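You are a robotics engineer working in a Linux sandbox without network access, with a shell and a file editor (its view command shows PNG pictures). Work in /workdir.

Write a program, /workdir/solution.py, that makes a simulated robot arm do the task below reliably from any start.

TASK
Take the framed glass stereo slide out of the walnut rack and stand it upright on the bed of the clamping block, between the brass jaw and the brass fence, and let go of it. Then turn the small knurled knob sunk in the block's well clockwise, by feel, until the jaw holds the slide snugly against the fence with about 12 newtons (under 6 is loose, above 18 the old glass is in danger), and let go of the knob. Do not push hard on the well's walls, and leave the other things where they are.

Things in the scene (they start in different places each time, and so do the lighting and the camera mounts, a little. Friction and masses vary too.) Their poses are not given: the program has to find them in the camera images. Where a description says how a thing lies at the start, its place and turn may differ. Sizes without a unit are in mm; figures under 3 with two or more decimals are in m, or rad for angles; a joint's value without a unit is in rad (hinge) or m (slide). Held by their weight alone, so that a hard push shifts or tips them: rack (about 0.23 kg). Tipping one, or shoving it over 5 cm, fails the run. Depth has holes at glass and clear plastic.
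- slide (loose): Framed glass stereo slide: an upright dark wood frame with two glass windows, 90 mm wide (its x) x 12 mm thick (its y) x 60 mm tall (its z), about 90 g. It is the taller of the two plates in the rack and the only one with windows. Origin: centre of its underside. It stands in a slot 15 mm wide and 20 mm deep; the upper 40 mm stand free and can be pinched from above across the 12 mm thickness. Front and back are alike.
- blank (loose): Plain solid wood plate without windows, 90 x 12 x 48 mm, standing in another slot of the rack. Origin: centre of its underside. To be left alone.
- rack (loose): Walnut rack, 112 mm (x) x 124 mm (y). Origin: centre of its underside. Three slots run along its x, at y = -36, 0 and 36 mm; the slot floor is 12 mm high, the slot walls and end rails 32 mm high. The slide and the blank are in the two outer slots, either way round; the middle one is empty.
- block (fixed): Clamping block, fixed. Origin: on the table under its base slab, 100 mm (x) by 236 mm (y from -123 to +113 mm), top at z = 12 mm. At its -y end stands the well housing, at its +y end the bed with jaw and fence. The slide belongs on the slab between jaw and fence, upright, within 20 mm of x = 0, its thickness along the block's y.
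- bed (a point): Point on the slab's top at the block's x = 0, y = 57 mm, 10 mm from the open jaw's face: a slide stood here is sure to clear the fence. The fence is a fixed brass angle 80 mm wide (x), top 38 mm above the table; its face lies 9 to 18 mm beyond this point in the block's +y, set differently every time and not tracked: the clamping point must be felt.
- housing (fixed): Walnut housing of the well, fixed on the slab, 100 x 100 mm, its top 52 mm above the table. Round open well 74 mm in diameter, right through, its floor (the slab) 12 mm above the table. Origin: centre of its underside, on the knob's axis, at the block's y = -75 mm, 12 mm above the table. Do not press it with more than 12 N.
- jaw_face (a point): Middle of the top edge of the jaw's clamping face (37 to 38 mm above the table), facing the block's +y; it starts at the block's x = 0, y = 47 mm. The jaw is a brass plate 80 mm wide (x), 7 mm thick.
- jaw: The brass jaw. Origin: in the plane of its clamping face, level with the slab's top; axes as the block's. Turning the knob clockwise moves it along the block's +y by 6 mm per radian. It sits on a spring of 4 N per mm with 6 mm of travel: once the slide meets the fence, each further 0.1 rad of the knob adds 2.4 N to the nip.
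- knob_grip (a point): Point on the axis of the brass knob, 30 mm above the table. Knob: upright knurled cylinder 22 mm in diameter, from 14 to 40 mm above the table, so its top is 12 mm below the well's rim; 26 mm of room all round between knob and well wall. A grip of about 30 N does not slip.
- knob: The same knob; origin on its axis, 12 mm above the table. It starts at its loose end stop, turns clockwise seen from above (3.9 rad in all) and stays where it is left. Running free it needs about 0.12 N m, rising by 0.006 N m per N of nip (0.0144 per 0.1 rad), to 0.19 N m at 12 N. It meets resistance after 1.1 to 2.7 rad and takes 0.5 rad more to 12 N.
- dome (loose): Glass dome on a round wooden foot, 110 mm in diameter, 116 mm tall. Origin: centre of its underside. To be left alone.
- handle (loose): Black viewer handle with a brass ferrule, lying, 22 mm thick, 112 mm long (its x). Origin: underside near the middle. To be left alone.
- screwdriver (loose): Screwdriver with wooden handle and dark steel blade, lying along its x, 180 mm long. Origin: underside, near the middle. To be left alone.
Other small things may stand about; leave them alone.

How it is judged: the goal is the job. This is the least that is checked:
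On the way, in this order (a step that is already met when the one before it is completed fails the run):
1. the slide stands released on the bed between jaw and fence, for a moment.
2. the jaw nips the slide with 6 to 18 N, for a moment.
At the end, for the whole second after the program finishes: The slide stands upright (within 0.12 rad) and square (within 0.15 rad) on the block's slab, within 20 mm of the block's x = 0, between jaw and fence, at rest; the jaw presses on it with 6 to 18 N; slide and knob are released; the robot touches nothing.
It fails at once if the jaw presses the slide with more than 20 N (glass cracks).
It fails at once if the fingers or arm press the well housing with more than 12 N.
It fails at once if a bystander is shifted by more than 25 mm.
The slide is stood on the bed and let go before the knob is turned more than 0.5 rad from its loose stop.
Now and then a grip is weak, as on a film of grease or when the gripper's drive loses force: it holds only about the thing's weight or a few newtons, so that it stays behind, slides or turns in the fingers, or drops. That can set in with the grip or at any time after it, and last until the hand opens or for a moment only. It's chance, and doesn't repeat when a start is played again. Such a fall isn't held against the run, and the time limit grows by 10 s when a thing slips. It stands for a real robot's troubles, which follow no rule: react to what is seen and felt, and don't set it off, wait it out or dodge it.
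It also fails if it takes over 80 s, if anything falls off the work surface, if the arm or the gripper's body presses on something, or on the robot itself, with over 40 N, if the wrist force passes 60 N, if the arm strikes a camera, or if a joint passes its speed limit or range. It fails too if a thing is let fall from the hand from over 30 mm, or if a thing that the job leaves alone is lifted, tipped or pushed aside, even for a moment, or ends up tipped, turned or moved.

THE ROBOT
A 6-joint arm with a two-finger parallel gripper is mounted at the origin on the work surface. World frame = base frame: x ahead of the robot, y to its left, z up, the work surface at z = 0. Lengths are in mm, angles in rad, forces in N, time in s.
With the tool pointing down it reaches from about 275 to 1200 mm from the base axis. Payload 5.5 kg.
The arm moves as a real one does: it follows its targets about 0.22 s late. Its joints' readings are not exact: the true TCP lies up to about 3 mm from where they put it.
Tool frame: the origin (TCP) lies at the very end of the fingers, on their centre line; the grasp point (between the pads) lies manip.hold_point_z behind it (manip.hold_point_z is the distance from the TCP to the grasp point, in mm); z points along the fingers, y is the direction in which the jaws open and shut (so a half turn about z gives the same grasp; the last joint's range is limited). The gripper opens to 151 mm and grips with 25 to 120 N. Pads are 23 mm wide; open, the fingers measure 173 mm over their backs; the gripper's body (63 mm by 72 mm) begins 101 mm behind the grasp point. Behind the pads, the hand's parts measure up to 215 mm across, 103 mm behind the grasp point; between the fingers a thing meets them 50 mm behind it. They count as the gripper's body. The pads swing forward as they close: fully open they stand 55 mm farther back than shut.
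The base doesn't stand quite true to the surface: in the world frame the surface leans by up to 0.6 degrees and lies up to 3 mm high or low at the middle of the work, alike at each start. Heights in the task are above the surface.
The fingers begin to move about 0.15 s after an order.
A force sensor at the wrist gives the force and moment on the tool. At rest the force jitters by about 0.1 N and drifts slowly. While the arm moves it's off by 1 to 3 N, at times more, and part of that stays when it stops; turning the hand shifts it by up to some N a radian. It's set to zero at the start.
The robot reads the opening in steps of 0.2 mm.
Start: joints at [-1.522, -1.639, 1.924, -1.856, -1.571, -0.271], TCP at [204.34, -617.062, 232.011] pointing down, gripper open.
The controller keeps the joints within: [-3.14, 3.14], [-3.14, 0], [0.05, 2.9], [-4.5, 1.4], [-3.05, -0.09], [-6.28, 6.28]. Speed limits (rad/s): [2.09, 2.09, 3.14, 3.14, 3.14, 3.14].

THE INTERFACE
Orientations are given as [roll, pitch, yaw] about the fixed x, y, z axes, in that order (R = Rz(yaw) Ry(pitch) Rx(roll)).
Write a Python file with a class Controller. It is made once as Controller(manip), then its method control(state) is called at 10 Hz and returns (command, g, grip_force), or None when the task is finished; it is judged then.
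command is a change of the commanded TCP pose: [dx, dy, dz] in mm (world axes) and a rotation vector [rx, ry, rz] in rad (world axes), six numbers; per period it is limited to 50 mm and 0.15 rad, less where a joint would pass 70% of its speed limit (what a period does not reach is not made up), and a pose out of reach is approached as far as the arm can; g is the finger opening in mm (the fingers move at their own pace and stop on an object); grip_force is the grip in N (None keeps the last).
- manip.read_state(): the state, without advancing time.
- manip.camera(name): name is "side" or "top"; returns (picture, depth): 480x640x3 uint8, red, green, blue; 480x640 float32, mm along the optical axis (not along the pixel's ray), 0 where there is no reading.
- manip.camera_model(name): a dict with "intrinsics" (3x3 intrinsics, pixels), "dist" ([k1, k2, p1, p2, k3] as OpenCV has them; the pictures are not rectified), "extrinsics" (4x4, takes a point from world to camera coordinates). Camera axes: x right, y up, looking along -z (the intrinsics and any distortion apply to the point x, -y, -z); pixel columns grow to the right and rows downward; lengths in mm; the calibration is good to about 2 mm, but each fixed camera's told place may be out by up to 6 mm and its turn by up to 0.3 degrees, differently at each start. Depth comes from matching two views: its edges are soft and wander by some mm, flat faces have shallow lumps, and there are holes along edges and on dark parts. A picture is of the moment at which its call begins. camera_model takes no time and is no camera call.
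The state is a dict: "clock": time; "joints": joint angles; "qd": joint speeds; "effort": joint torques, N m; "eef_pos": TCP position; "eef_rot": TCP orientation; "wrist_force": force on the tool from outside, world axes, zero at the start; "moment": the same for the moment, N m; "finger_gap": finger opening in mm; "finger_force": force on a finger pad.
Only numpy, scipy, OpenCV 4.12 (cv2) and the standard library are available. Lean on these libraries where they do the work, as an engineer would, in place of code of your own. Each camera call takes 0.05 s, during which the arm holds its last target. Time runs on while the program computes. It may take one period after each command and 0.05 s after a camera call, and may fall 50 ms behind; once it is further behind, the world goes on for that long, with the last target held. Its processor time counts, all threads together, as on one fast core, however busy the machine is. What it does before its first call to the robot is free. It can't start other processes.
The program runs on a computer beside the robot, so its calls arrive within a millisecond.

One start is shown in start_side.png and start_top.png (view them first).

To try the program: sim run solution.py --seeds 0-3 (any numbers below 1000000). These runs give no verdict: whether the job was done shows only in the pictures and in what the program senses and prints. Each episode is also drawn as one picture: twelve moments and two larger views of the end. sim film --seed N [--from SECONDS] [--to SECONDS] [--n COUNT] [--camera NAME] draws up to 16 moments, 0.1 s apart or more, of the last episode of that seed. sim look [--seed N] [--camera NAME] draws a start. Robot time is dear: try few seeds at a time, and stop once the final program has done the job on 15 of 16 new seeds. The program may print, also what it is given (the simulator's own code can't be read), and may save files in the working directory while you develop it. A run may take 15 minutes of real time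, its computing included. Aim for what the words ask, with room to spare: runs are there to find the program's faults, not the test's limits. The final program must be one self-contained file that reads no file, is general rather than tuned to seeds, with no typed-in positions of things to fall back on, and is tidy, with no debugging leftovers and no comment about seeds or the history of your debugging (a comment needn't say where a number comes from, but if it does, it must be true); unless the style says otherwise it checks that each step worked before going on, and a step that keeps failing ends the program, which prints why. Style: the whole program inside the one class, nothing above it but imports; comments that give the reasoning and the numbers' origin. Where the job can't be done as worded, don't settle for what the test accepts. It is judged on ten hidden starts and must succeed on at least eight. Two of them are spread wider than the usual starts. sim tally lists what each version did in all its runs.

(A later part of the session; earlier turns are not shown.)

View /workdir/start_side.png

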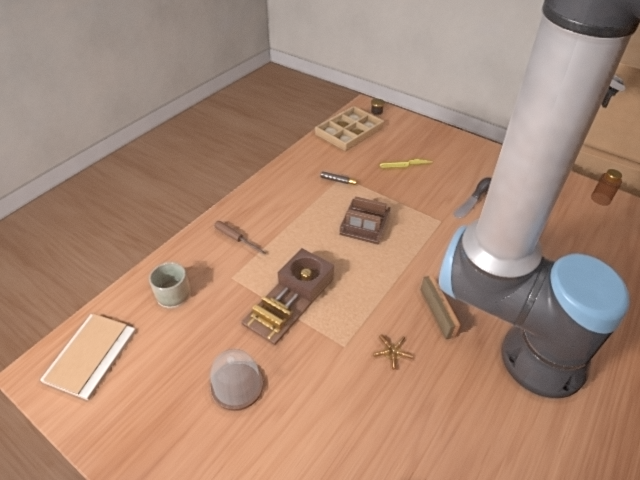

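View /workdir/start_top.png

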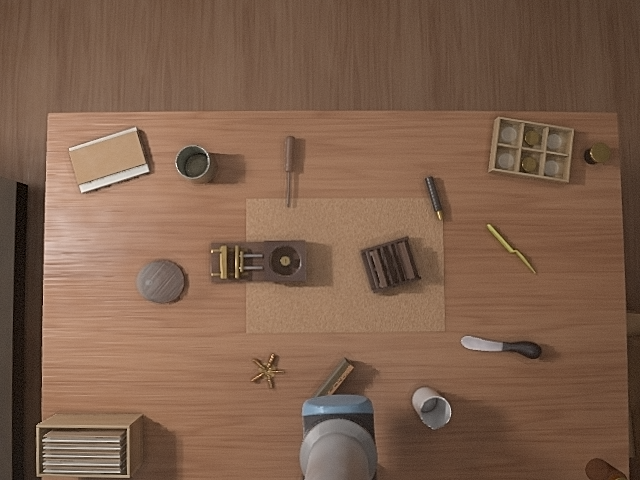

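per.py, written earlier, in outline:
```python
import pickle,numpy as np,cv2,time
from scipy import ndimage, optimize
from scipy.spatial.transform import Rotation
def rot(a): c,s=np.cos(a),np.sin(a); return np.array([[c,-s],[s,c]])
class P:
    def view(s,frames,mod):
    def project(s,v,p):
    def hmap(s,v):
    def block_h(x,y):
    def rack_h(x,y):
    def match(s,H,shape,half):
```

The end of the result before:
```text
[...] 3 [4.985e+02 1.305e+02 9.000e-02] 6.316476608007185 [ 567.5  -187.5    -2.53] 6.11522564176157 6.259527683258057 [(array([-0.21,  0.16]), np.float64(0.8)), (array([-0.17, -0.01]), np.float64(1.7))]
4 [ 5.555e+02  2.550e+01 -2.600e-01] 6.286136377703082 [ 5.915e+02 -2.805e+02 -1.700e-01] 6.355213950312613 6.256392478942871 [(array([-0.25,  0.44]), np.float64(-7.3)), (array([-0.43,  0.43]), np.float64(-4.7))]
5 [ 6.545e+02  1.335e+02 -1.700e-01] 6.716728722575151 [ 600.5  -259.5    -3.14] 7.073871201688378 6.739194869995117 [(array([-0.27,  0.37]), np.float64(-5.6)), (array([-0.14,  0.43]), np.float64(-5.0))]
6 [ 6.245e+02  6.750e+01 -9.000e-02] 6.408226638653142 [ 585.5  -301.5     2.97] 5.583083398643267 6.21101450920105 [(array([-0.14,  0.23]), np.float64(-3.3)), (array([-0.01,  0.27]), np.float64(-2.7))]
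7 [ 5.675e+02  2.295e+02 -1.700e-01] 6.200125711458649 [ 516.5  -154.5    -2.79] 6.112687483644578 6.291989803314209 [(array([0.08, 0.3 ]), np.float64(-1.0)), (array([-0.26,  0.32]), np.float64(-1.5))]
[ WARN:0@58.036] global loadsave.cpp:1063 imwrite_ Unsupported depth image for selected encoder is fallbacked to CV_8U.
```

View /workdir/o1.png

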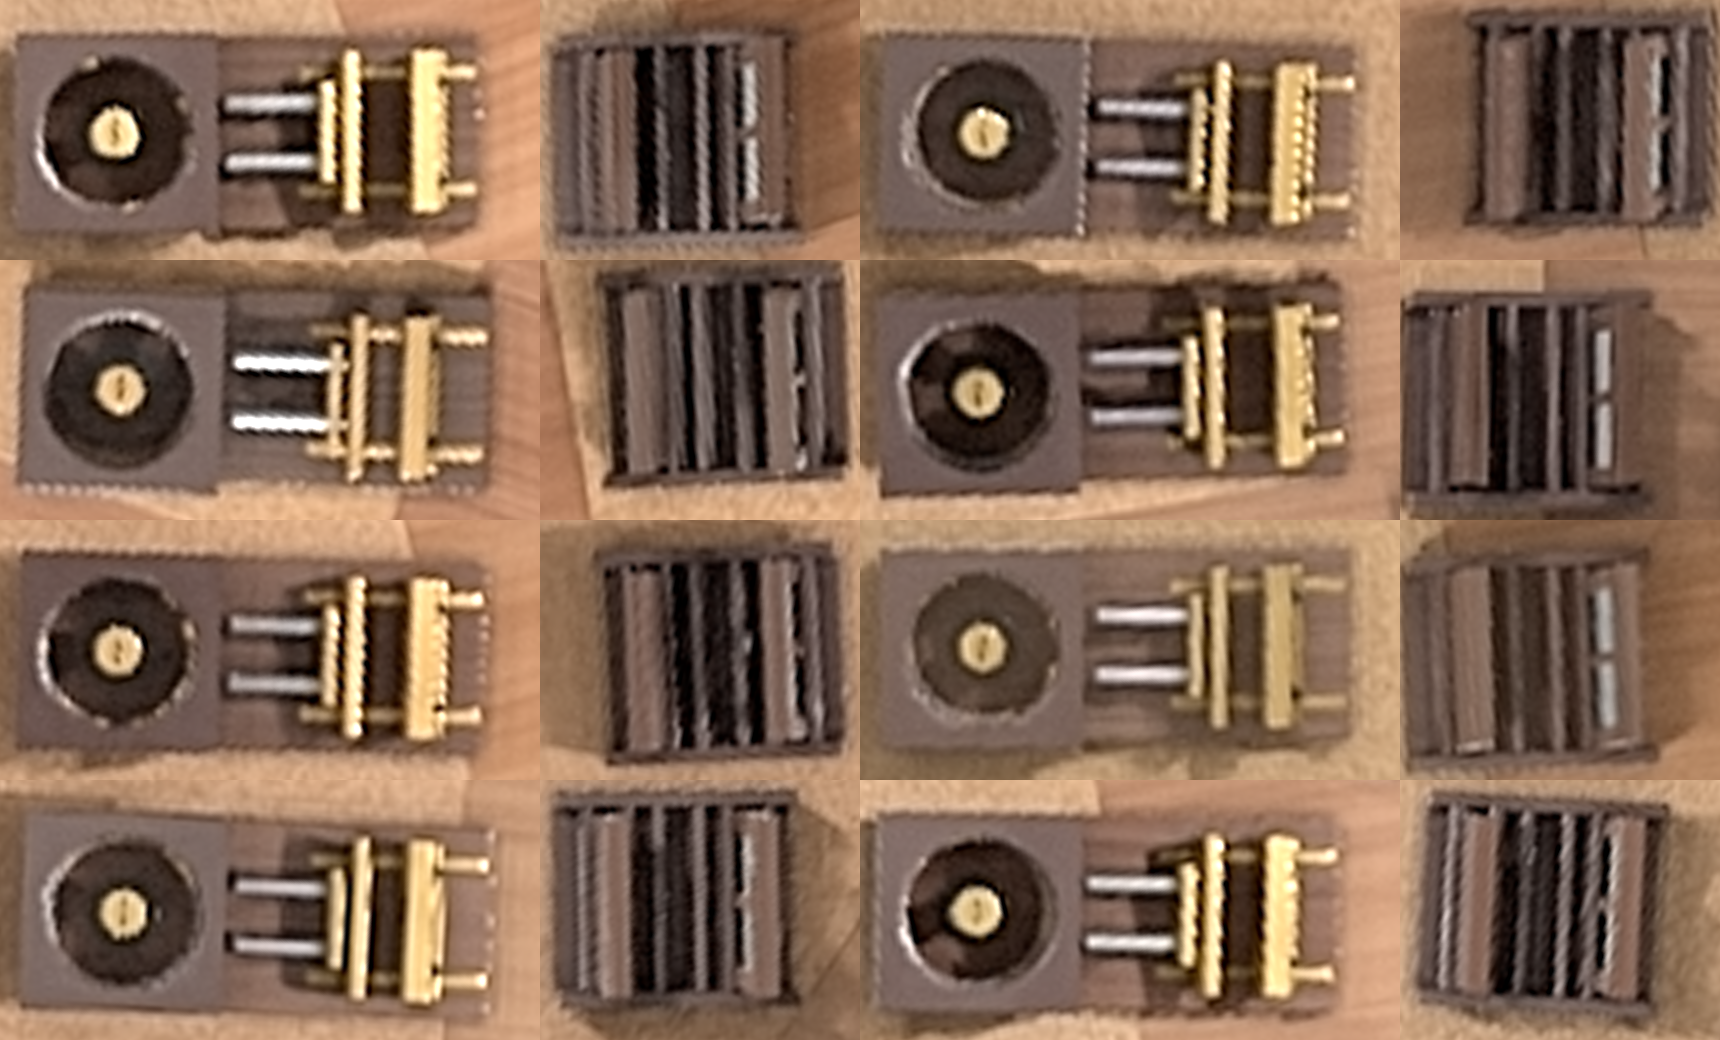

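```bash
cd /workdir; cat > per2.py <<'E'
from per import *
class Q(P):
    CELL=5.
    def match(s,H,shape,half):
        n=int(half/s.CELL);g=np.arange(-n,n+1)*s.CELL;X,Y=np.meshgrid(g,g,indexing='ij');best=(1e9,)
        for a in np.arange(-np.pi,np.pi,np.pi/24):
            c,sn=np.cos(a),np.sin(a);h,m=shape(c*X+sn*Y,-sn*X+c*Y)
            h=cv2.GaussianBlur(h.astype(np.float32),(0,0),.8);m=m.astype(np.float32)
            r=cv2.matchTemplate(H,h,cv2.TM_SQDIFF,mask=m)/m.sum()
            v,_,loc,_=cv2.minMaxLoc(r)
            if v<best[0]:best=(v,s.AREA[0][0]+(loc[1]+n+.5)*s.CELL,s.AREA[1][0]+(loc[0]+n+.5)*s.CELL,a)
        return np.array(best[1:]),best[0]**.5
    @staticmethod
    def rect(x0,x1,y0,y1,z):
        c=np.array([[x0,y0],[x1,y0],[x1,y1],[x0,y1]],float);out=[]
        for a,b in zip(c,np.roll(c,-1,0)):
            L=np.linalg.norm(b-a);t=np.arange(1.5,L-1,3)/L;n=np.array([b[1]-a[1],a[0]-b[0]])/L
            out.append(np.c_[a+t[:,None]*(b-a),np.full(len(t),z),np.tile(n,(len(t),1))])
        return np.vstack(out)
    @staticmethod
    def circ(y,r,z):
        t=np.arange(0,2*np.pi,3/r);n=np.c_[np.cos(t),np.sin(t)]
        return np.c_[n*r+[0,y],np.full(len(t),z),n]
    def contrast(s,v,img,pose,e,w):
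        R=rot(pose[2]);p=e[:,:2]@R.T+pose[:2];n=e[:,3:]@R.T*w
        uv=s.project(v,np.r_[np.c_[p-n,e[:,2]],np.c_[p+n,e[:,2]]])
        a=ndimage.map_coordinates(img,uv.T[::-1],order=1)
        return a[:len(e)]-a[len(e):]
    def climb(s,f,x0,step):
        x0=np.array(x0,float)
        r=optimize.minimize(lambda x:-f(x),x0,method='Nelder-Mead',options=dict(initial_simplex=np.vstack([x0,x0+np.diag(step)]),xatol=.01,fatol=1e9,maxfev=300))
        return r.x,-r.fun
    def fit_block(s,v,b):
        pic=v['pic'];y=(pic[...,0]+pic[...,1])/2-pic[...,2]*.8
        base=np.vstack([s.circ(-75,11,40),s.circ(-75,11,40),s.rect(-40,40,40,47,37.5)]);slab=np.vstack([s.rect(-50,50,-125,-25,52)]);slab=slab[slab[:,4]<.5]
        x=np.r_[b,70.5]
        for blur,w in ((1.6,4),(.6,1.8)):
            im=cv2.GaussianBlur(y,(0,0),blur)
            f=lambda x:s.contrast(v,im,x[:3],np.vstack([base,s.rect(-40,40,x[3],x[3]+12,38)]),w).sum()-.5*s.contrast(v,im,x[:3],slab,w).sum()
            x,sc=s.climb(f,x,[w/2,w/2,w/100,w/2])
        return x,sc
    def fit_rack(s,v,r):
        pic=v['pic'];lum=np.log(pic.sum(2)+20);red=np.log(pic[...,0]+10)
        out=s.rect(-56,56,-62,62,32);x=r
        tops=np.vstack([s.rect(-45,45,30,42,72),s.rect(-45,45,-42,-30,60)])
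        for blur,w in ((1.6,4),(.6,1.8)):
            im=cv2.GaussianBlur(red,(0,0),blur)
            x,sc=s.climb(lambda x:-s.contrast(v,im,x,out,w).sum(),x,[w/2,w/2,w/100])
        rb=cv2.GaussianBlur(pic[...,0]-.9*pic[...,2],(0,0),.6)
        x0=np.r_[x[:2]+rot(x[2])@[0,36],x[2]]
        e=s.rect(-45,45,-6,6,72)
        sl,sc=s.climb(lambda x:np.clip(s.contrast(v,rb,x,e,2),-8,8).sum(),x0,[1,1,.02])
        return x,sl
if __name__=='__main__':
    s=Q();rows=[];np.set_printoptions(suppress=True,precision=3)
    for i in range(8):
        d=pickle.load(open(f'data/s{i}.pkl','rb'))
        t=time.process_time();v=s.view(d['top'],d['top_model']);H=s.hmap(v)
        b,eb=s.match(H,s.block_h,145);r,er=s.match(H,s.rack_h,100);t1=time.process_time()-t
        B,sc=s.fit_block(v,b);R,S=s.fit_rack(v,r);t2=time.process_time()-t
        print(i,B,B[:3]-b,R,R-r,rot(-R[2])@(S[:2]-R[:2]),round(S[2]-R[2],3),round(eb,1),round(er,1),round(t1,2),round(t2,2))
        def draw(pose,z,hx,hy,rs):
            im=np.clip(s.ortho(v,pose,z,hx,hy,.5)*1.3,0,255).astype(np.uint8)
            for x0,x1,y0,y1 in rs: cv2.rectangle(im,(int(2*(y0+hy)),int(2*(x0+hx))),(int(2*(y1+hy)),int(2*(x1+hx))),(0,255,0))
            return im
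        rows.append(np.hstack([draw(B,38,65,135,[(-40,40,40,47),(-40,40,B[3],B[3]+12),(-11,11,-86,-64)]),draw(R,32,65,75,[(-56,56,-62,62)]),draw(S,72,65,25,[(-45,45,-6,6)])]))
    cv2.imwrite('o1.png',np.hstack([np.vstack(rows[:4]),np.vstack(rows[4:])])[...,::-1])
E
python3 per2.py
```

View /workdir/o1.png

```text
0 [546.728 172.826  -0.342  74.027] [-0.772  0.326  0.05 ] [ 536.269 -241.1      2.823] [ 8.769  1.4   -0.057] [ 8.325 34.79 ] -0.023 7.1 7.1 2.79 3.47
1 [631.812 155.301   0.314  66.427] [-5.688 -2.199  0.052] [ 598.302 -173.314   -0.138] [-4.198  9.186 -0.007] [-1.672 34.175] -0.003 6.3 6.7 2.28 2.82
2 [560.505 143.834  -0.289  71.125] [ 3.005 -3.666 -0.027] [ 559.198 -135.24     0.218] [ 1.698  2.26  -0.044] [-0.116 36.811] 0.002 6.4 7.4 2.31 2.71
3 [501.836 132.394   0.053  66.986] [ 4.336 -0.106 -0.078] [ 558.902 -183.706   -2.515] [-8.598  3.794 -0.028] [-7.959 37.867] 0.002 6.5 5.5 2.76 3.65
4 [559.681  26.199  -0.299  70.765] [ 2.181 -1.301 -0.037] [ 591.363 -270.994   -0.187] [-1.137 11.506 -0.056] [-0.912 32.146] 0.002 5.9 6.6 2.49 3.05
5 [653.997 132.71   -0.154  74.576] [ 1.497  0.21  -0.023] [ 598.262 -249.034   -3.143] [ 0.762 13.466 -0.001] [ 0.642 35.185] -0.017 6.3 7.0 2.81 3.33
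6 [623.095  68.636  -0.087  66.872] [-4.405  1.136  0.044] [ 586.031 -292.717    3.014] [3.531 9.783 0.003] [ 2.714 47.404] 0.194 6.0 5.4 2.46 2.91
7 [569.281 227.526  -0.192  69.536] [-3.219  0.026  0.07 ] [ 515.793 -150.617   -2.859] [-1.707  1.883  0.021] [-3.022 34.663] 0.007 6.7 6.0 2.32 2.78
```

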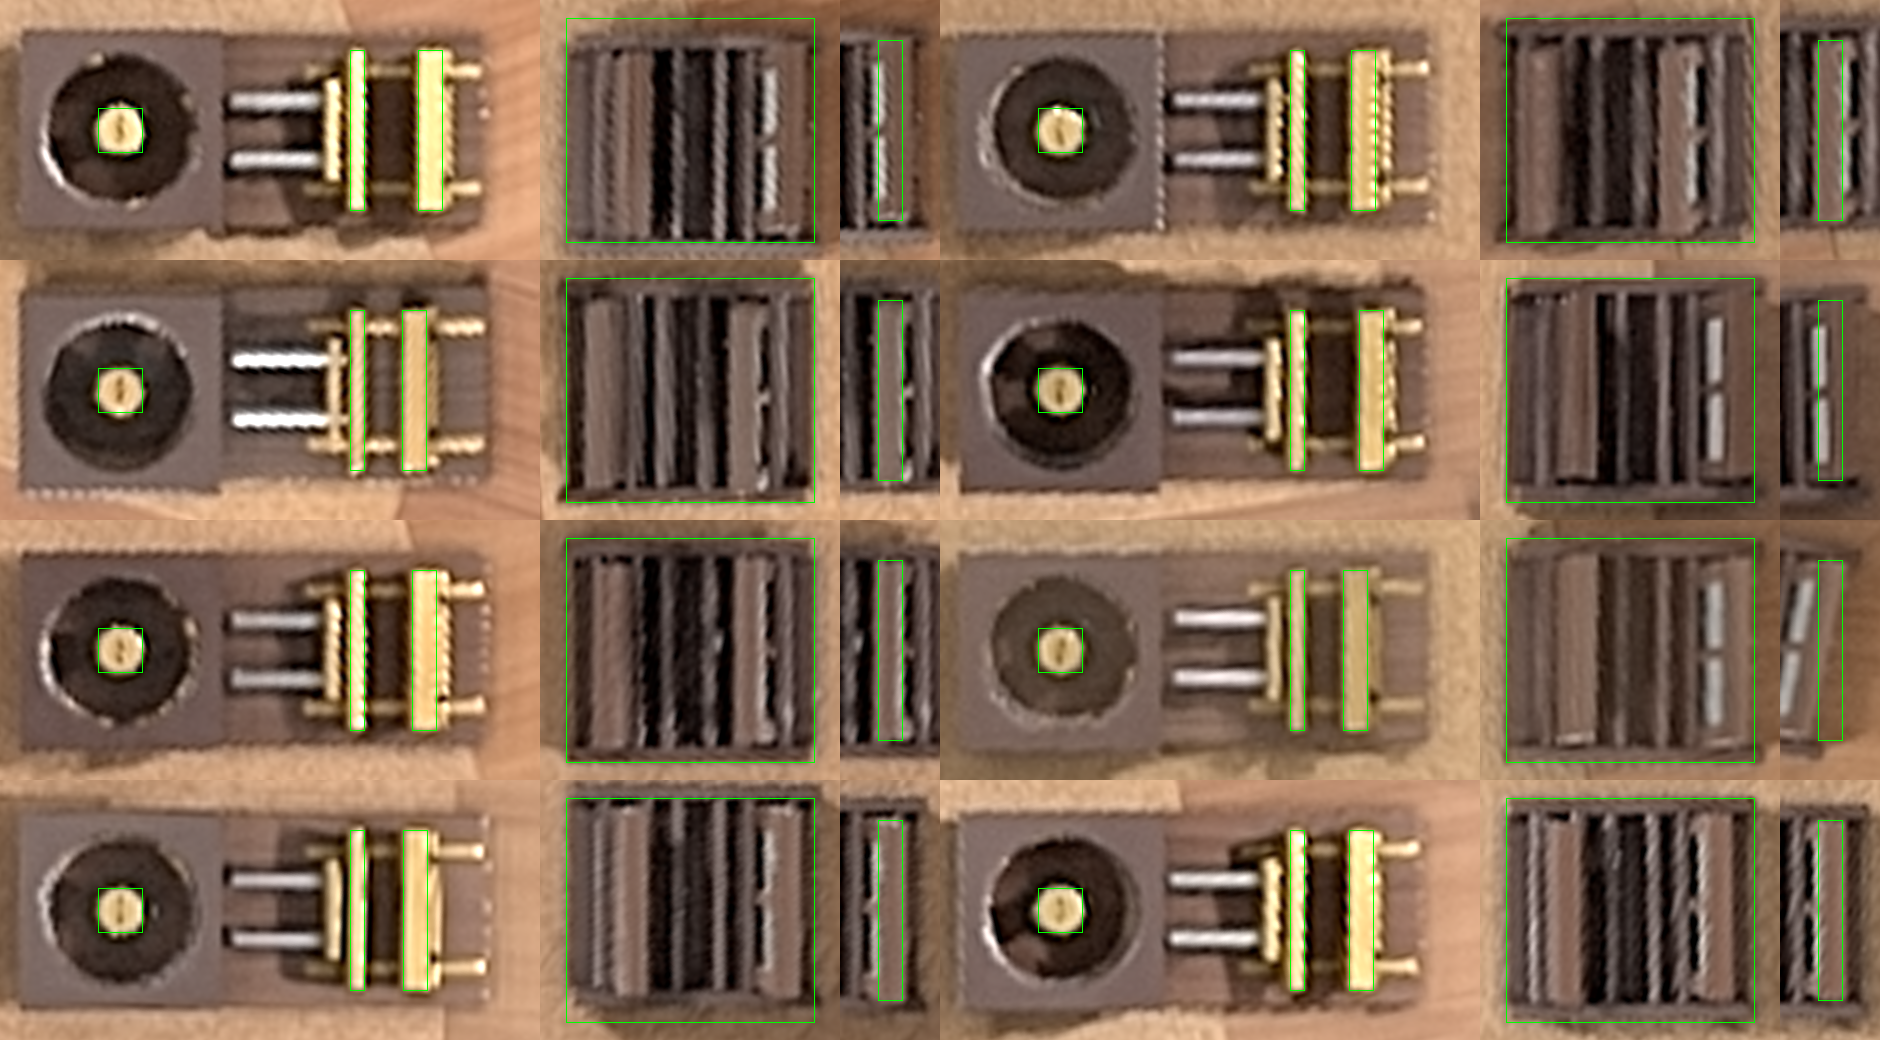

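```bash
cd /workdir; cat > v3.py <<'E'
from per2 import *
s=Q();rows=[]
for i in (0,2,3,5):
    d=pickle.load(open(f'data/s{i}.pkl','rb'));r=pickle.load(open('data/coarse.pkl','rb'))[i][1];row=[]
    for c in('top','side'):
        v=s.view(d[c],d[c+'_model']);u=s.project(v,[r[0],r[1],35])[0].astype(int)
        im=v['pic'][u[1]-38:u[1]+38,u[0]-38:u[0]+38]
        row.append(cv2.resize(np.clip(im*1.7,0,255),(480,480),interpolation=cv2.INTER_CUBIC))
        g=(im[...,0]-im[...,2])/(im.sum(2)+60)
        row.append(cv2.resize(np.clip(np.dstack([g]*3)*1500,0,255),(480,480),interpolation=cv2.INTER_CUBIC))
    rows.append(np.hstack(row))
cv2.imwrite('o1.png',np.vstack(rows)[...,::-1].clip(0,255).astype(np.uint8))
E
python3 v3.py
```

View /workdir/o1.png

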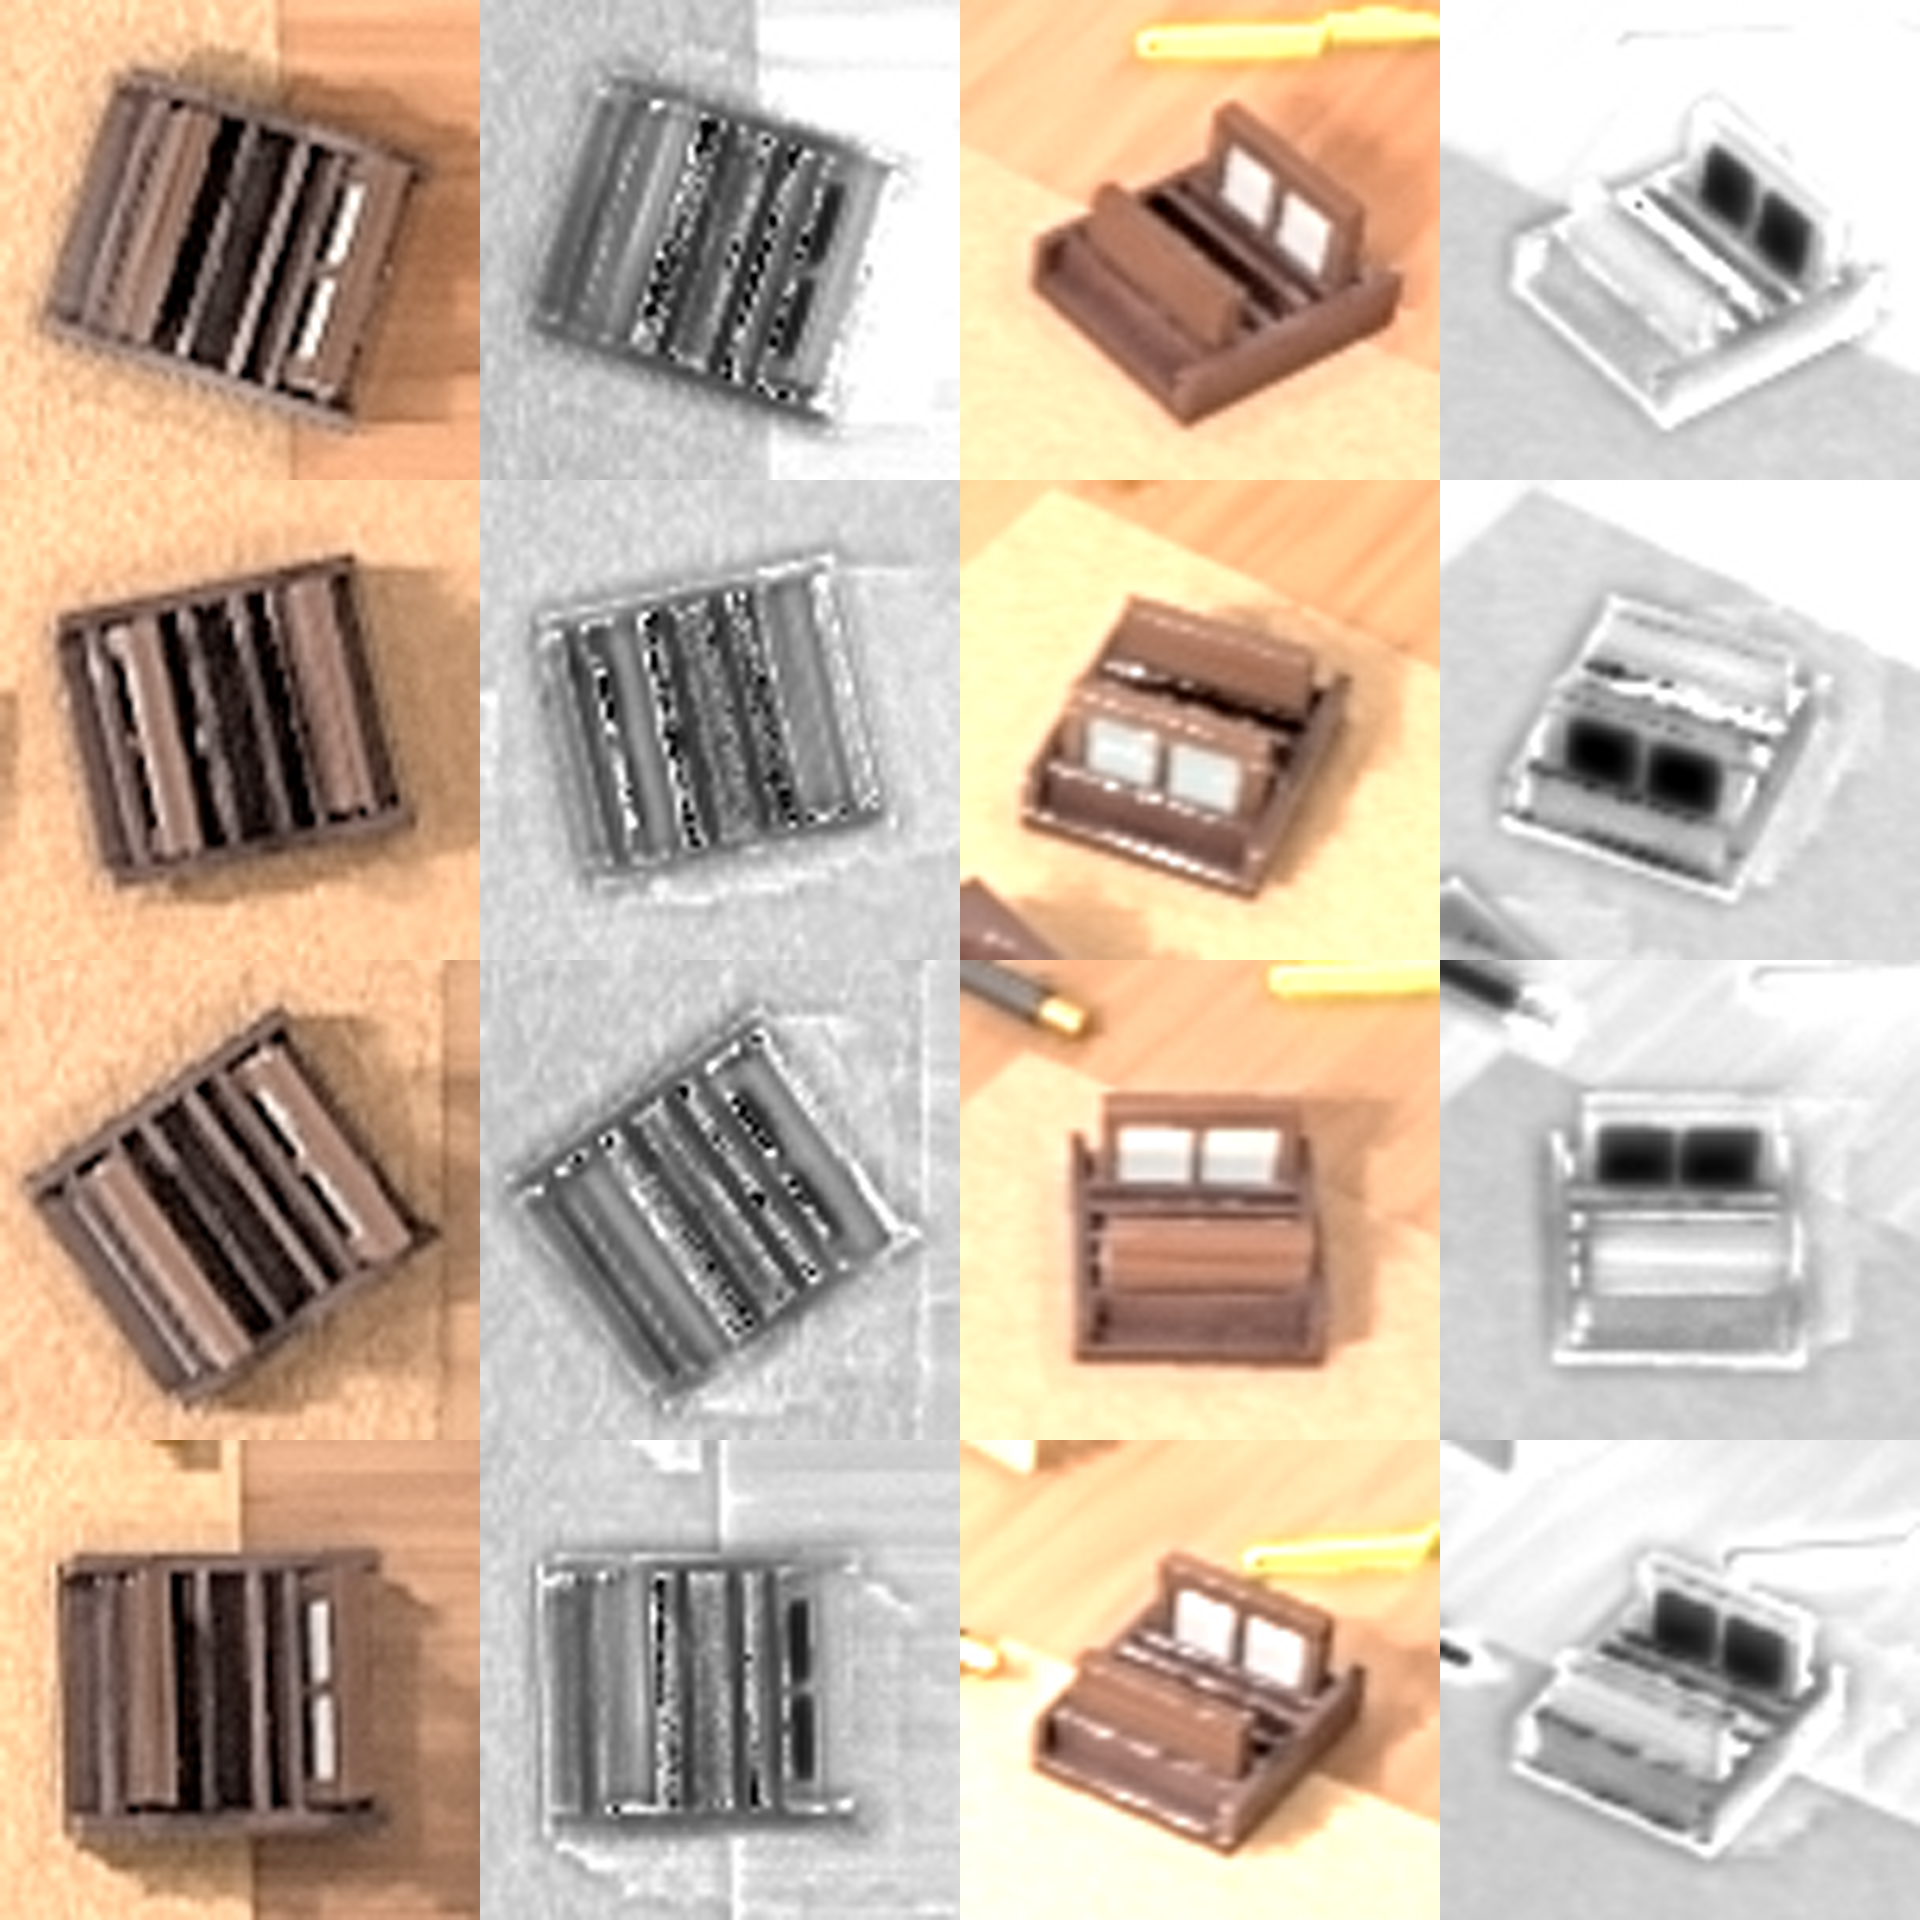

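```bash
cd /workdir; cat > per3.py <<'E'
from per2 import *
cv2.setNumThreads(1)
class Q3(Q):
    def fit_rack(s,v,r):
        pic=v['pic'];sat=np.log((pic[...,0]+15)/(pic[...,2]+15))+.4*np.log(pic[...,0]+15);lum=np.log(pic[...,0]+25)
        cam=np.linalg.inv(v['E'])[:3,3];c=rot(-r[2])@(cam[:2]-r[:2])
        out=s.rect(-56,56,-62,62,0)
        away=((c-out[:,:2])*out[:,3:]).sum(1)<0
        out[away,2]=np.where(abs(out[away,3])>.5,32,12)
        x=r
        for blur,w in ((2,6),(.8,2.5)):
            im=cv2.GaussianBlur(sat,(0,0),blur)
            x,sc=s.climb(lambda x:-s.contrast(v,im,x,out,w).sum(),x,[w/2,w/2,w/100])
        x1=x
        tops=np.vstack([s.rect(-45,45,30,42,72),s.rect(-45,45,-42,-30,60)]+[s.rect(-50,50,y-2,y+2,32) for y in(-9.5,9.5)]+[s.rect(x-3,x+3,-62,62,32) for x in(-53,53)])
        im2=cv2.GaussianBlur(lum,(0,0),.6)
        x,sc=s.climb(lambda x:-s.contrast(v,im,x,out,2.5).sum()+s.contrast(v,im2,x,tops,2).sum(),x,[1,1,.02])
        print('   ',x-x1)
        return x,np.r_[x[:2]+rot(x[2])@[0,36],x[2]]
src=open('per2.py').read().split("if __name__=='__main__':")[1].replace('s=Q()','s=Q3()')
if __name__=='__main__': exec('if 1:'+src)
E
OMP_NUM_THREADS=1 OPENBLAS_NUM_THREADS=1 python3 per3.py
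```

View /workdir/o1.png

```text
    [-0.625  2.604 -0.   ]
0 [546.728 172.826  -0.342  74.027] [-0.772  0.326  0.05 ] [ 527.682 -243.052    2.822] [ 0.182 -0.552 -0.057] [ 0. 36.] 0.0 7.1 7.1 2.03 2.56
    [ 3.882  0.997 -0.035]
1 [631.812 155.301   0.314  66.427] [-5.688 -2.199  0.052] [ 601.844 -178.168   -0.138] [-0.656  4.332 -0.007] [-0. 36.] 0.0 6.3 6.7 1.98 2.5
    [-2.991  1.418 -0.   ]
2 [560.505 143.834  -0.289  71.125] [ 3.005 -3.666 -0.027] [ 556.009 -136.885    0.211] [-1.491  0.615 -0.051] [ 0. 36.] 0.0 6.4 7.4 1.97 2.44
    [-1.479  2.423 -0.004]
3 [501.836 132.394   0.053  66.986] [ 4.336 -0.106 -0.078] [ 566.312 -183.426   -2.52 ] [-1.188  4.074 -0.033] [-0. 36.] 0.0 6.5 5.5 2.25 2.85
    [1.846 2.766 0.003]
4 [559.681  26.199  -0.299  70.765] [ 2.181 -1.301 -0.037] [ 593.553 -277.582   -0.178] [ 1.053  4.918 -0.047] [ 0. 36.] 0.0 5.9 6.6 2.01 2.47
    [ 2.57   3.701 -0.012]
5 [653.997 132.71   -0.154  74.576] [ 1.497  0.21  -0.023] [ 600.405 -255.358   -3.14 ] [2.905 7.142 0.002] [-0. 36.] 0.0 6.3 7.0 1.88 2.45
    [-2.856  1.83  -0.014]
6 [623.095  68.636  -0.087  66.872] [-4.405  1.136  0.044] [ 582.433 -298.286    2.996] [-0.067  4.214 -0.014] [-0. 36.] 0.0 6.0 5.4 2.33 2.85
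    [2.156 3.092 0.006]
7 [569.281 227.526  -0.192  69.536] [-3.219  0.026  0.07 ] [ 518.729 -151.096   -2.845] [1.229 1.404 0.035] [ 0. 36.] 0.0 6.7 6.0 1.97 2.51
```

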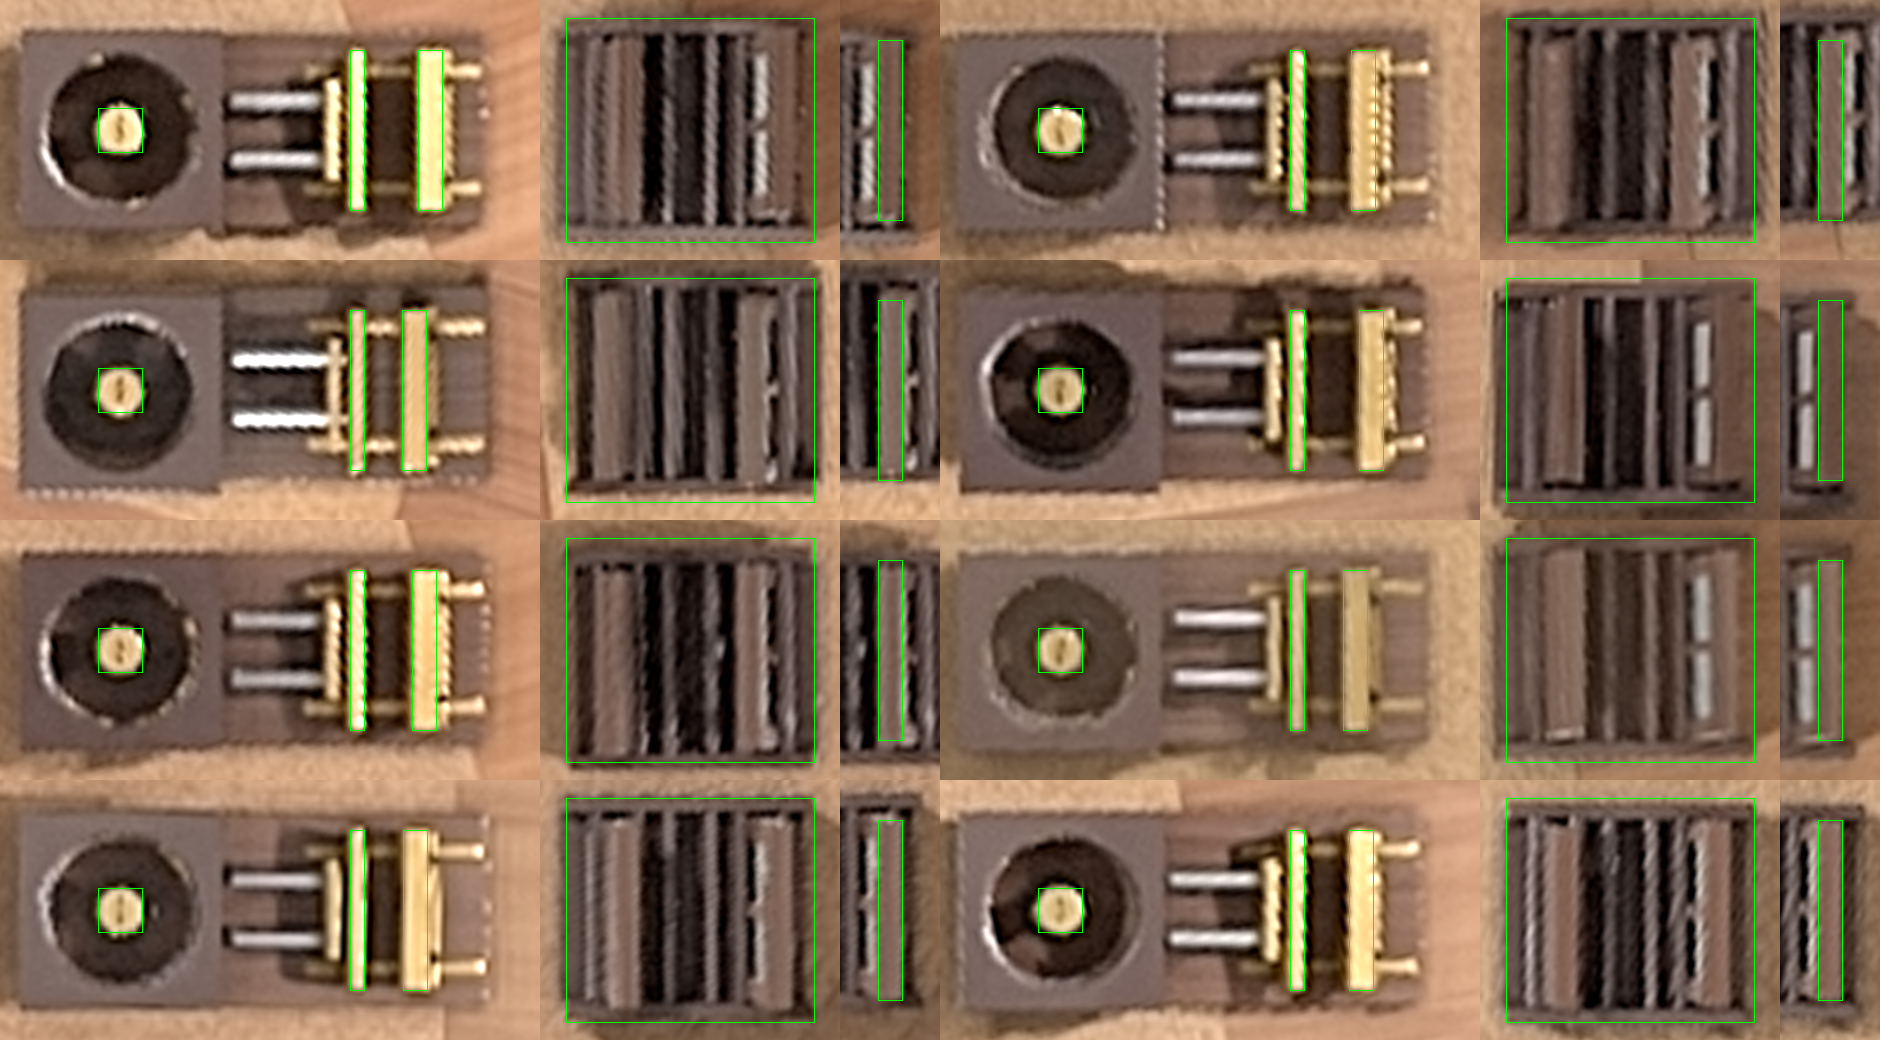

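```bash
cd /workdir; cat > v4.py <<'E'
from per3 import *
s=Q3();D=[];np.set_printoptions(suppress=True,precision=2)
for i in range(8):
    d=pickle.load(open(f'data/s{i}.pkl','rb'));r=pickle.load(open('data/coarse.pkl','rb'))[i][1]
    v=s.view(d['top'],d['top_model']);R,S=s.fit_rack(v,r)
    im=cv2.GaussianBlur(np.log(v['pic'][...,0]+25),(0,0),.6)
    def E(x): return np.vstack([s.rect(-45,45,30,42,72),s.rect(-45,45,-42,-30,60)]+[s.rect(-45,45,y-2,y+2,32) for y in(-x[4],x[4])]+[s.rect(k*x[3]-3,k*x[3]+3,-55,55,32) for k in(-1,1)])
    o=s.ortho(v,R,32,70,18,1.)[...,0].mean(1);print(i,' '.join('%d'%k for k in o[8:30]),'|',' '.join('%d'%k for k in o[-29:-7]))
    D.append(s.ortho(v,R,32,70,80,.25))
cv2.imwrite('o1.png',(np.mean(D,0)*1.7)[...,::-1].clip(0,255).astype(np.uint8))
import cProfile
H=s.hmap(v);cProfile.run("s.view(d['top'],d['top_model']);s.hmap(v);s.match(H,s.block_h,145)",sort='tottime')
E
OMP_NUM_THREADS=1 python3 v4.py | head -36
```

```text
    [-0.63  2.61 -0.  ]
0 91 88 85 82 79 77 76 76 79 82 84 82 75 63 47 33 27 30 35 38 41 43 | 59 57 55 49 44 46 57 77 93 104 110 111 109 107 109 115 120 125 127 129 130 132
    [ 3.86  0.99 -0.04]
1 81 79 76 73 72 72 73 75 74 70 63 54 44 38 37 38 39 40 41 40 40 41 | 48 44 46 54 67 78 83 83 82 86 99 117 135 147 155 158 161 162 163 163 164 164
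    [-2.93  1.42 -0.  ]
2 102 100 99 98 97 96 94 92 89 84 77 69 62 57 56 56 53 48 41 34 29 27 | 43 44 46 47 47 46 44 43 42 44 53 64 74 80 80 77 76 82 97 113 125 133
    [-1.49  2.41 -0.  ]
3 133 131 129 123 113 100 88 84 88 92 92 86 75 59 45 40 42 46 49 52 53 53 | 35 34 32 33 38 46 56 66 72 73 72 71 72 74 77 79 81 84 86 88 89 89
    [1.85 2.76 0.  ]
4 108 102 95 88 83 81 82 84 84 82 75 66 54 44 39 39 42 43 42 40 38 35 | 36 31 29 34 45 56 63 66 65 65 69 80 93 103 110 116 122 126 128 129 130 130
    [ 2.57  3.7  -0.01]
5 135 134 133 132 132 130 128 122 107 90 77 77 84 85 82 74 62 51 44 45 48 50 | 34 34 33 31 29 29 31 36 45 54 63 69 71 74 74 74 73 72 69 66 65 65
    [-2.86  1.83 -0.01]
6 88 85 83 81 79 78 77 77 78 79 76 71 64 58 54 54 56 57 57 57 57 57 | 62 60 58 60 65 73 82 88 92 92 92 96 102 109 114 118 121 123 125 128 130 131
    [2.03 3.18 0.01]
7 148 146 143 141 140 139 134 126 113 99 88 85 89 92 89 83 72 59 48 45 49 52 | 41 40 39 38 37 34 32 37 48 64 76 84 88 88 87 87 90 95 99 103 106 108
         1222 function calls in 0.997 seconds

   Ordered by: internal time

   ncalls  tottime  percall  cumtime  percall filename:lineno(function)
       48    0.858    0.018    0.858    0.018 {matchTemplate}
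        1    0.044    0.044    0.044    0.044 {undistortPoints}
        1    0.031    0.031    0.098    0.098 per.py:7(view)
       59    0.010    0.000    0.010    0.000 {method 'reduce' of 'numpy.ufunc' objects}
       48    0.008    0.000    0.009    0.000 per.py:33(block_h)
        4    0.008    0.002    0.008    0.002 {method 'searchsorted' of 'numpy.ndarray' objects}
        2    0.006    0.003    0.006    0.003 _index_tricks_impl.py:344(__getitem__)
        1    0.005    0.005    0.879    0.879 per2.py:4(match)
        1    0.004    0.004    0.020    0.020 per.py:26(hmap)
        2    0.003    0.002    0.013    0.007 _histograms_impl.py:913(histogramdd)
       50    0.003    0.000    0.003    0.000 {GaussianBlur}
        4    0.003    0.001    0.003    0.001 _linalg.py:2442(lstsq)
      114    0.002    0.000    0.002    0.000 {method 'astype' of 'numpy.ndarray' objects}
       11    0.002    0.000    0.002    0.000 {built-in method numpy.asanyarray}
       14    0.002    0.000    0.002    0.000 {built-in method numpy.array}
Exception ignored on flushing sys.stdout:
BrokenPipeError: [Errno 32] Broken pipe
```

```bash
cd /workdir; cat > base.py <<'E'
import cv2
import numpy as np
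from scipy import ndimage, optimize
from scipy.spatial.transform import Rotation
import pickle, time
def rot(a): c,s=np.cos(a),np.sin(a); return np.array([[c,-s],[s,c]])
E
python3 - <<'E'
import re
a=open('per.py').read().split("class P:")[1].split("if __name__")[0]
b=open('per2.py').read().split("class Q(P):")[1].split("if __name__")[0]
c=open('per3.py').read().split("class Q3(Q):")[1].split("src=")[0].replace("x-3,x+3,-62,62,32) for x in(-53,53)","x-3.5,x+3.5,-62,62,32) for x in(-51.5,51.5)").replace("print('   ',x-x1)","")
open('base.py','a').write("class P:"+a+"class Q(P):"+b+"class Q3(Q):"+c+'''
class Base(Q3):
    def __init__(s,m):
        cv2.setNumThreads(1);s.m=m;s.gen=s.run();s.log=[];s.g=150;s.gf=25;s.pos=None;s.tag='';s.extra={}
        np.set_printoptions(suppress=True,precision=2)
    def control(s,st):
        s.st=st
        if s.pos is None: s.pos=st['eef_pos'].copy();s.R=Rotation.from_euler('xyz',st['eef_rot']);s.sent=(s.pos.copy(),s.R);s.yaw=st['eef_rot'][2]
        s.log.append(dict(st,cmd=s.pos.copy(),yaw=s.yaw,g=s.g,tag=s.tag))
        try: next(s.gen)
        except StopIteration:
            pickle.dump((s.log,s.extra),open('data/log.pkl','wb'));return None
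        s.R=Rotation.from_euler('xyz',[np.pi,0,s.yaw])
        c=np.r_[s.pos-s.sent[0],(s.R*s.sent[1].inv()).as_rotvec()];s.sent=(s.pos.copy(),s.R)
        return c,s.g,s.gf
    def wait(s,n):
        for _ in range(n): yield
    def move(s,p,yaw=None,v=250,w=1.0,settle=4):
        p=np.array(p,float);p0=s.pos.copy();y0=s.yaw;yaw=y0 if yaw is None else yaw
        d=np.linalg.norm(p-p0);n=int(np.ceil(10*max(d/v*1.3,abs(yaw-y0)/w*1.3,(d/150)**.5,.1)))
        for i in range(1,n+1):
            u=(1-np.cos(np.pi*i/n))/2;s.pos=p0+u*(p-p0);s.yaw=y0+u*(yaw-y0);yield
        yield from s.wait(settle)
    def back(s,g): return 79.3-np.sqrt(79.3**2-(g/2)**2)
    def see(s):
        v=s.view([s.m.camera('top') for _ in range(4)],s.m.camera_model('top'));H=s.hmap(v)
        b,eb=s.match(H,s.block_h,145);r,er=s.match(H,s.rack_h,100)
        s.B,_=s.fit_block(v,b);s.Rk,s.S=s.fit_rack(v,r);s.v=v;print(s.B,s.S,v['plane'])
        s.off=np.zeros(2)
    def bp(s,x,y,z):
        xy=s.B[:2]+rot(s.B[2])@[x,y]+s.off
        return np.r_[xy,z+(xy-[550,0])@s.v['plane'][:2]]
''')
E
cat > e1.txt <<'E'
class Controller(Base):
    def probe(s,d,step,thr=1.5):
        f0=np.mean([l['wrist_force'] for l in s.log[-3:]],0)
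        while s.g>5:
            s.g-=step;yield
            f=(s.st['wrist_force']-f0)[:2]@d
            if abs(f)>thr or s.st['finger_force']>1:break
        yield from s.wait(5)
        return np.sign(f),s.st['finger_gap']
    def run(s):
        s.see();yield
        s.tag='go';s.g=108;a=s.B[2];ex=rot(a)[:,0];ey=rot(a)[:,1]
        yield from s.move(s.bp(0,s.B[3]+6,130),a-np.pi/2)
        s.tag='down';yield from s.move(s.bp(0,s.B[3]+6,27-11),v=100,settle=8)
        s.tag='px';sg,gap=yield from s.probe(ex,1.)
        print(sg,gap);s.off+=-sg*(gap-80)/2*ex
        s.extra['im1']=s.m.camera('side')
        s.tag='open';s.g=108;yield from s.wait(6)
        yield from s.move(s.bp(0,s.B[3]+6,60));s.g=74
        s.tag='go2';yield from s.move(s.bp(38,(s.B[3]+52)/2,60),a)
        yield from s.move(s.bp(38,(s.B[3]+52)/2,25),v=60,settle=8)
        s.tag='py';sg,gap=yield from s.probe(ey,1.)
        print(sg,gap);s.off+=-sg*(gap-(s.B[3]-28))/2*ey;print(s.off)
        s.tag='open';s.g=74;yield from s.wait(6)
        yield from s.move(s.bp(38,(s.B[3]+52)/2,80));s.g=34
        s.tag='go3';yield from s.move(s.bp(0,-75,65))
        s.tag='well';yield from s.move(s.bp(0,-75,25),v=30,settle=8)
        s.extra['im2']=s.m.camera('side')
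        s.tag='ky';sg,gap=yield from s.probe(ey,.5);print(sg,gap);s.off+=-sg*(gap-22)/2*ey
        s.g=32;yield from s.wait(4)
        s.tag='rot';yield from s.move(s.bp(0,-75,25),a+np.pi/2,settle=8)
        s.tag='kx';sg,gap=yield from s.probe(ex,.5);print(sg,gap);s.off+=-sg*(gap-22)/2*ex
        s.g=28;yield from s.wait(4)
        yield from s.move(s.bp(0,-75,25),settle=8)
        s.tag='grip';s.g=10;s.gf=35;yield from s.wait(12)
        s.tag='turn'
        for i in range(60):
            s.yaw-=.05;yield
        s.tag='stop';yield from s.wait(8)
        s.g=32;s.tag='rel';yield from s.wait(8)
        yield from s.move(s.bp(0,-75,100))
E
cat base.py e1.txt > e1.py; sim run e1.py --seeds 0-0
cat > pl.py <<'E'
import pickle,sys,numpy as np
np.set_printoptions(suppress=True,precision=2,linewidth=200,sign=' ',floatmode='fixed')
log,ex=pickle.load(open(sys.argv[1],'rb'))
for l in log:
    if len(sys.argv)>2 and l['tag'] not in sys.argv[2:]: continue
    print('%5.1f %-5s'%(l['clock'],l['tag']),l['eef_pos']-l['cmd'],'%6.3f %6.3f'%(l['yaw'],l['eef_rot'][2]),'g %.1f %.1f ff %.1f'%(l['g'],l['finger_gap'],l['finger_force']),l['wrist_force'],'%.3f %.3f %.4f'%tuple(l['moment']))
E
python3 pl.py data/log.pkl down px py well ky kx
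```

```text
seed 0: stopped at 32.69 s: the force at the wrist passed 60 N (32.69 s, 1.12 s of it while the program computed)
  peaks (forces smoothed over 0.04 s; joint_speed as a share of its limit): {'wrist_N': 62.02, 'joint_speed': 0.38}
  printed:
    [546.73 172.83  -0.34  74.03] [ 516.29 -277.21    2.82] [-0.    0.01  0.66]
    -1.0 86.20800000000001
    -1.0 48.192
    [ 3.29 -0.02]
    -1.0 28.032
    -1.0 31.68
seed 0 drawn, picture: /workdir/pics/film_9_0.png
1 run
Traceback (most recent call last):
  File "/workdir/pl.py", line 3, in <module>
    log,ex=pickle.load(open(sys.argv[1],'rb'))
                       ~~~~^^^^^^^^^^^^^^^^^^
FileNotFoundError: [Errno 2] No such file or directory: 'data/log.pkl'
```

View /workdir/pics/film_9_0.png

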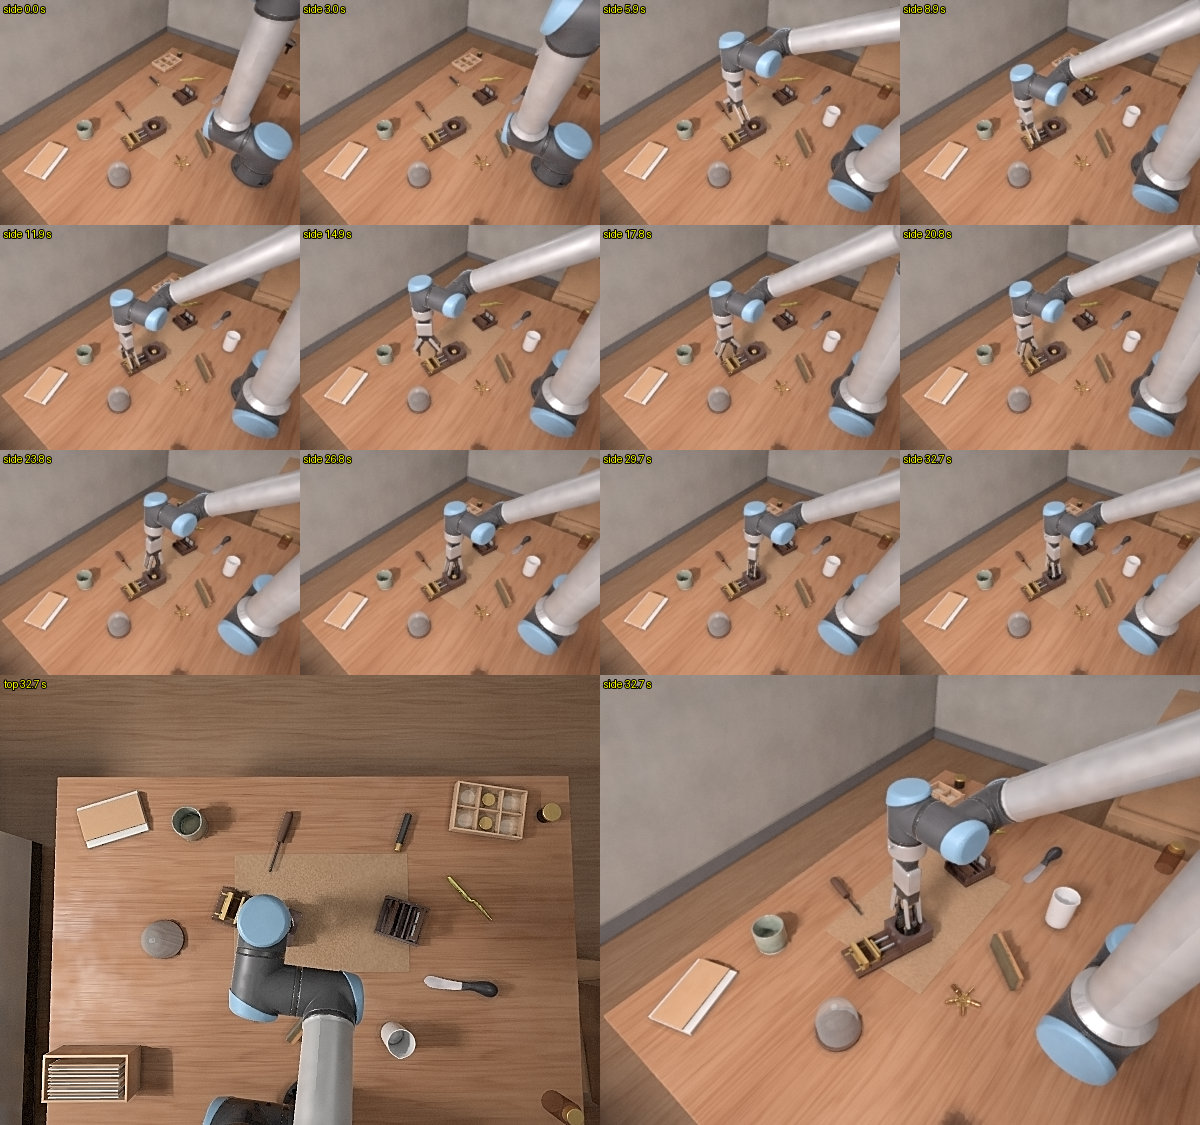

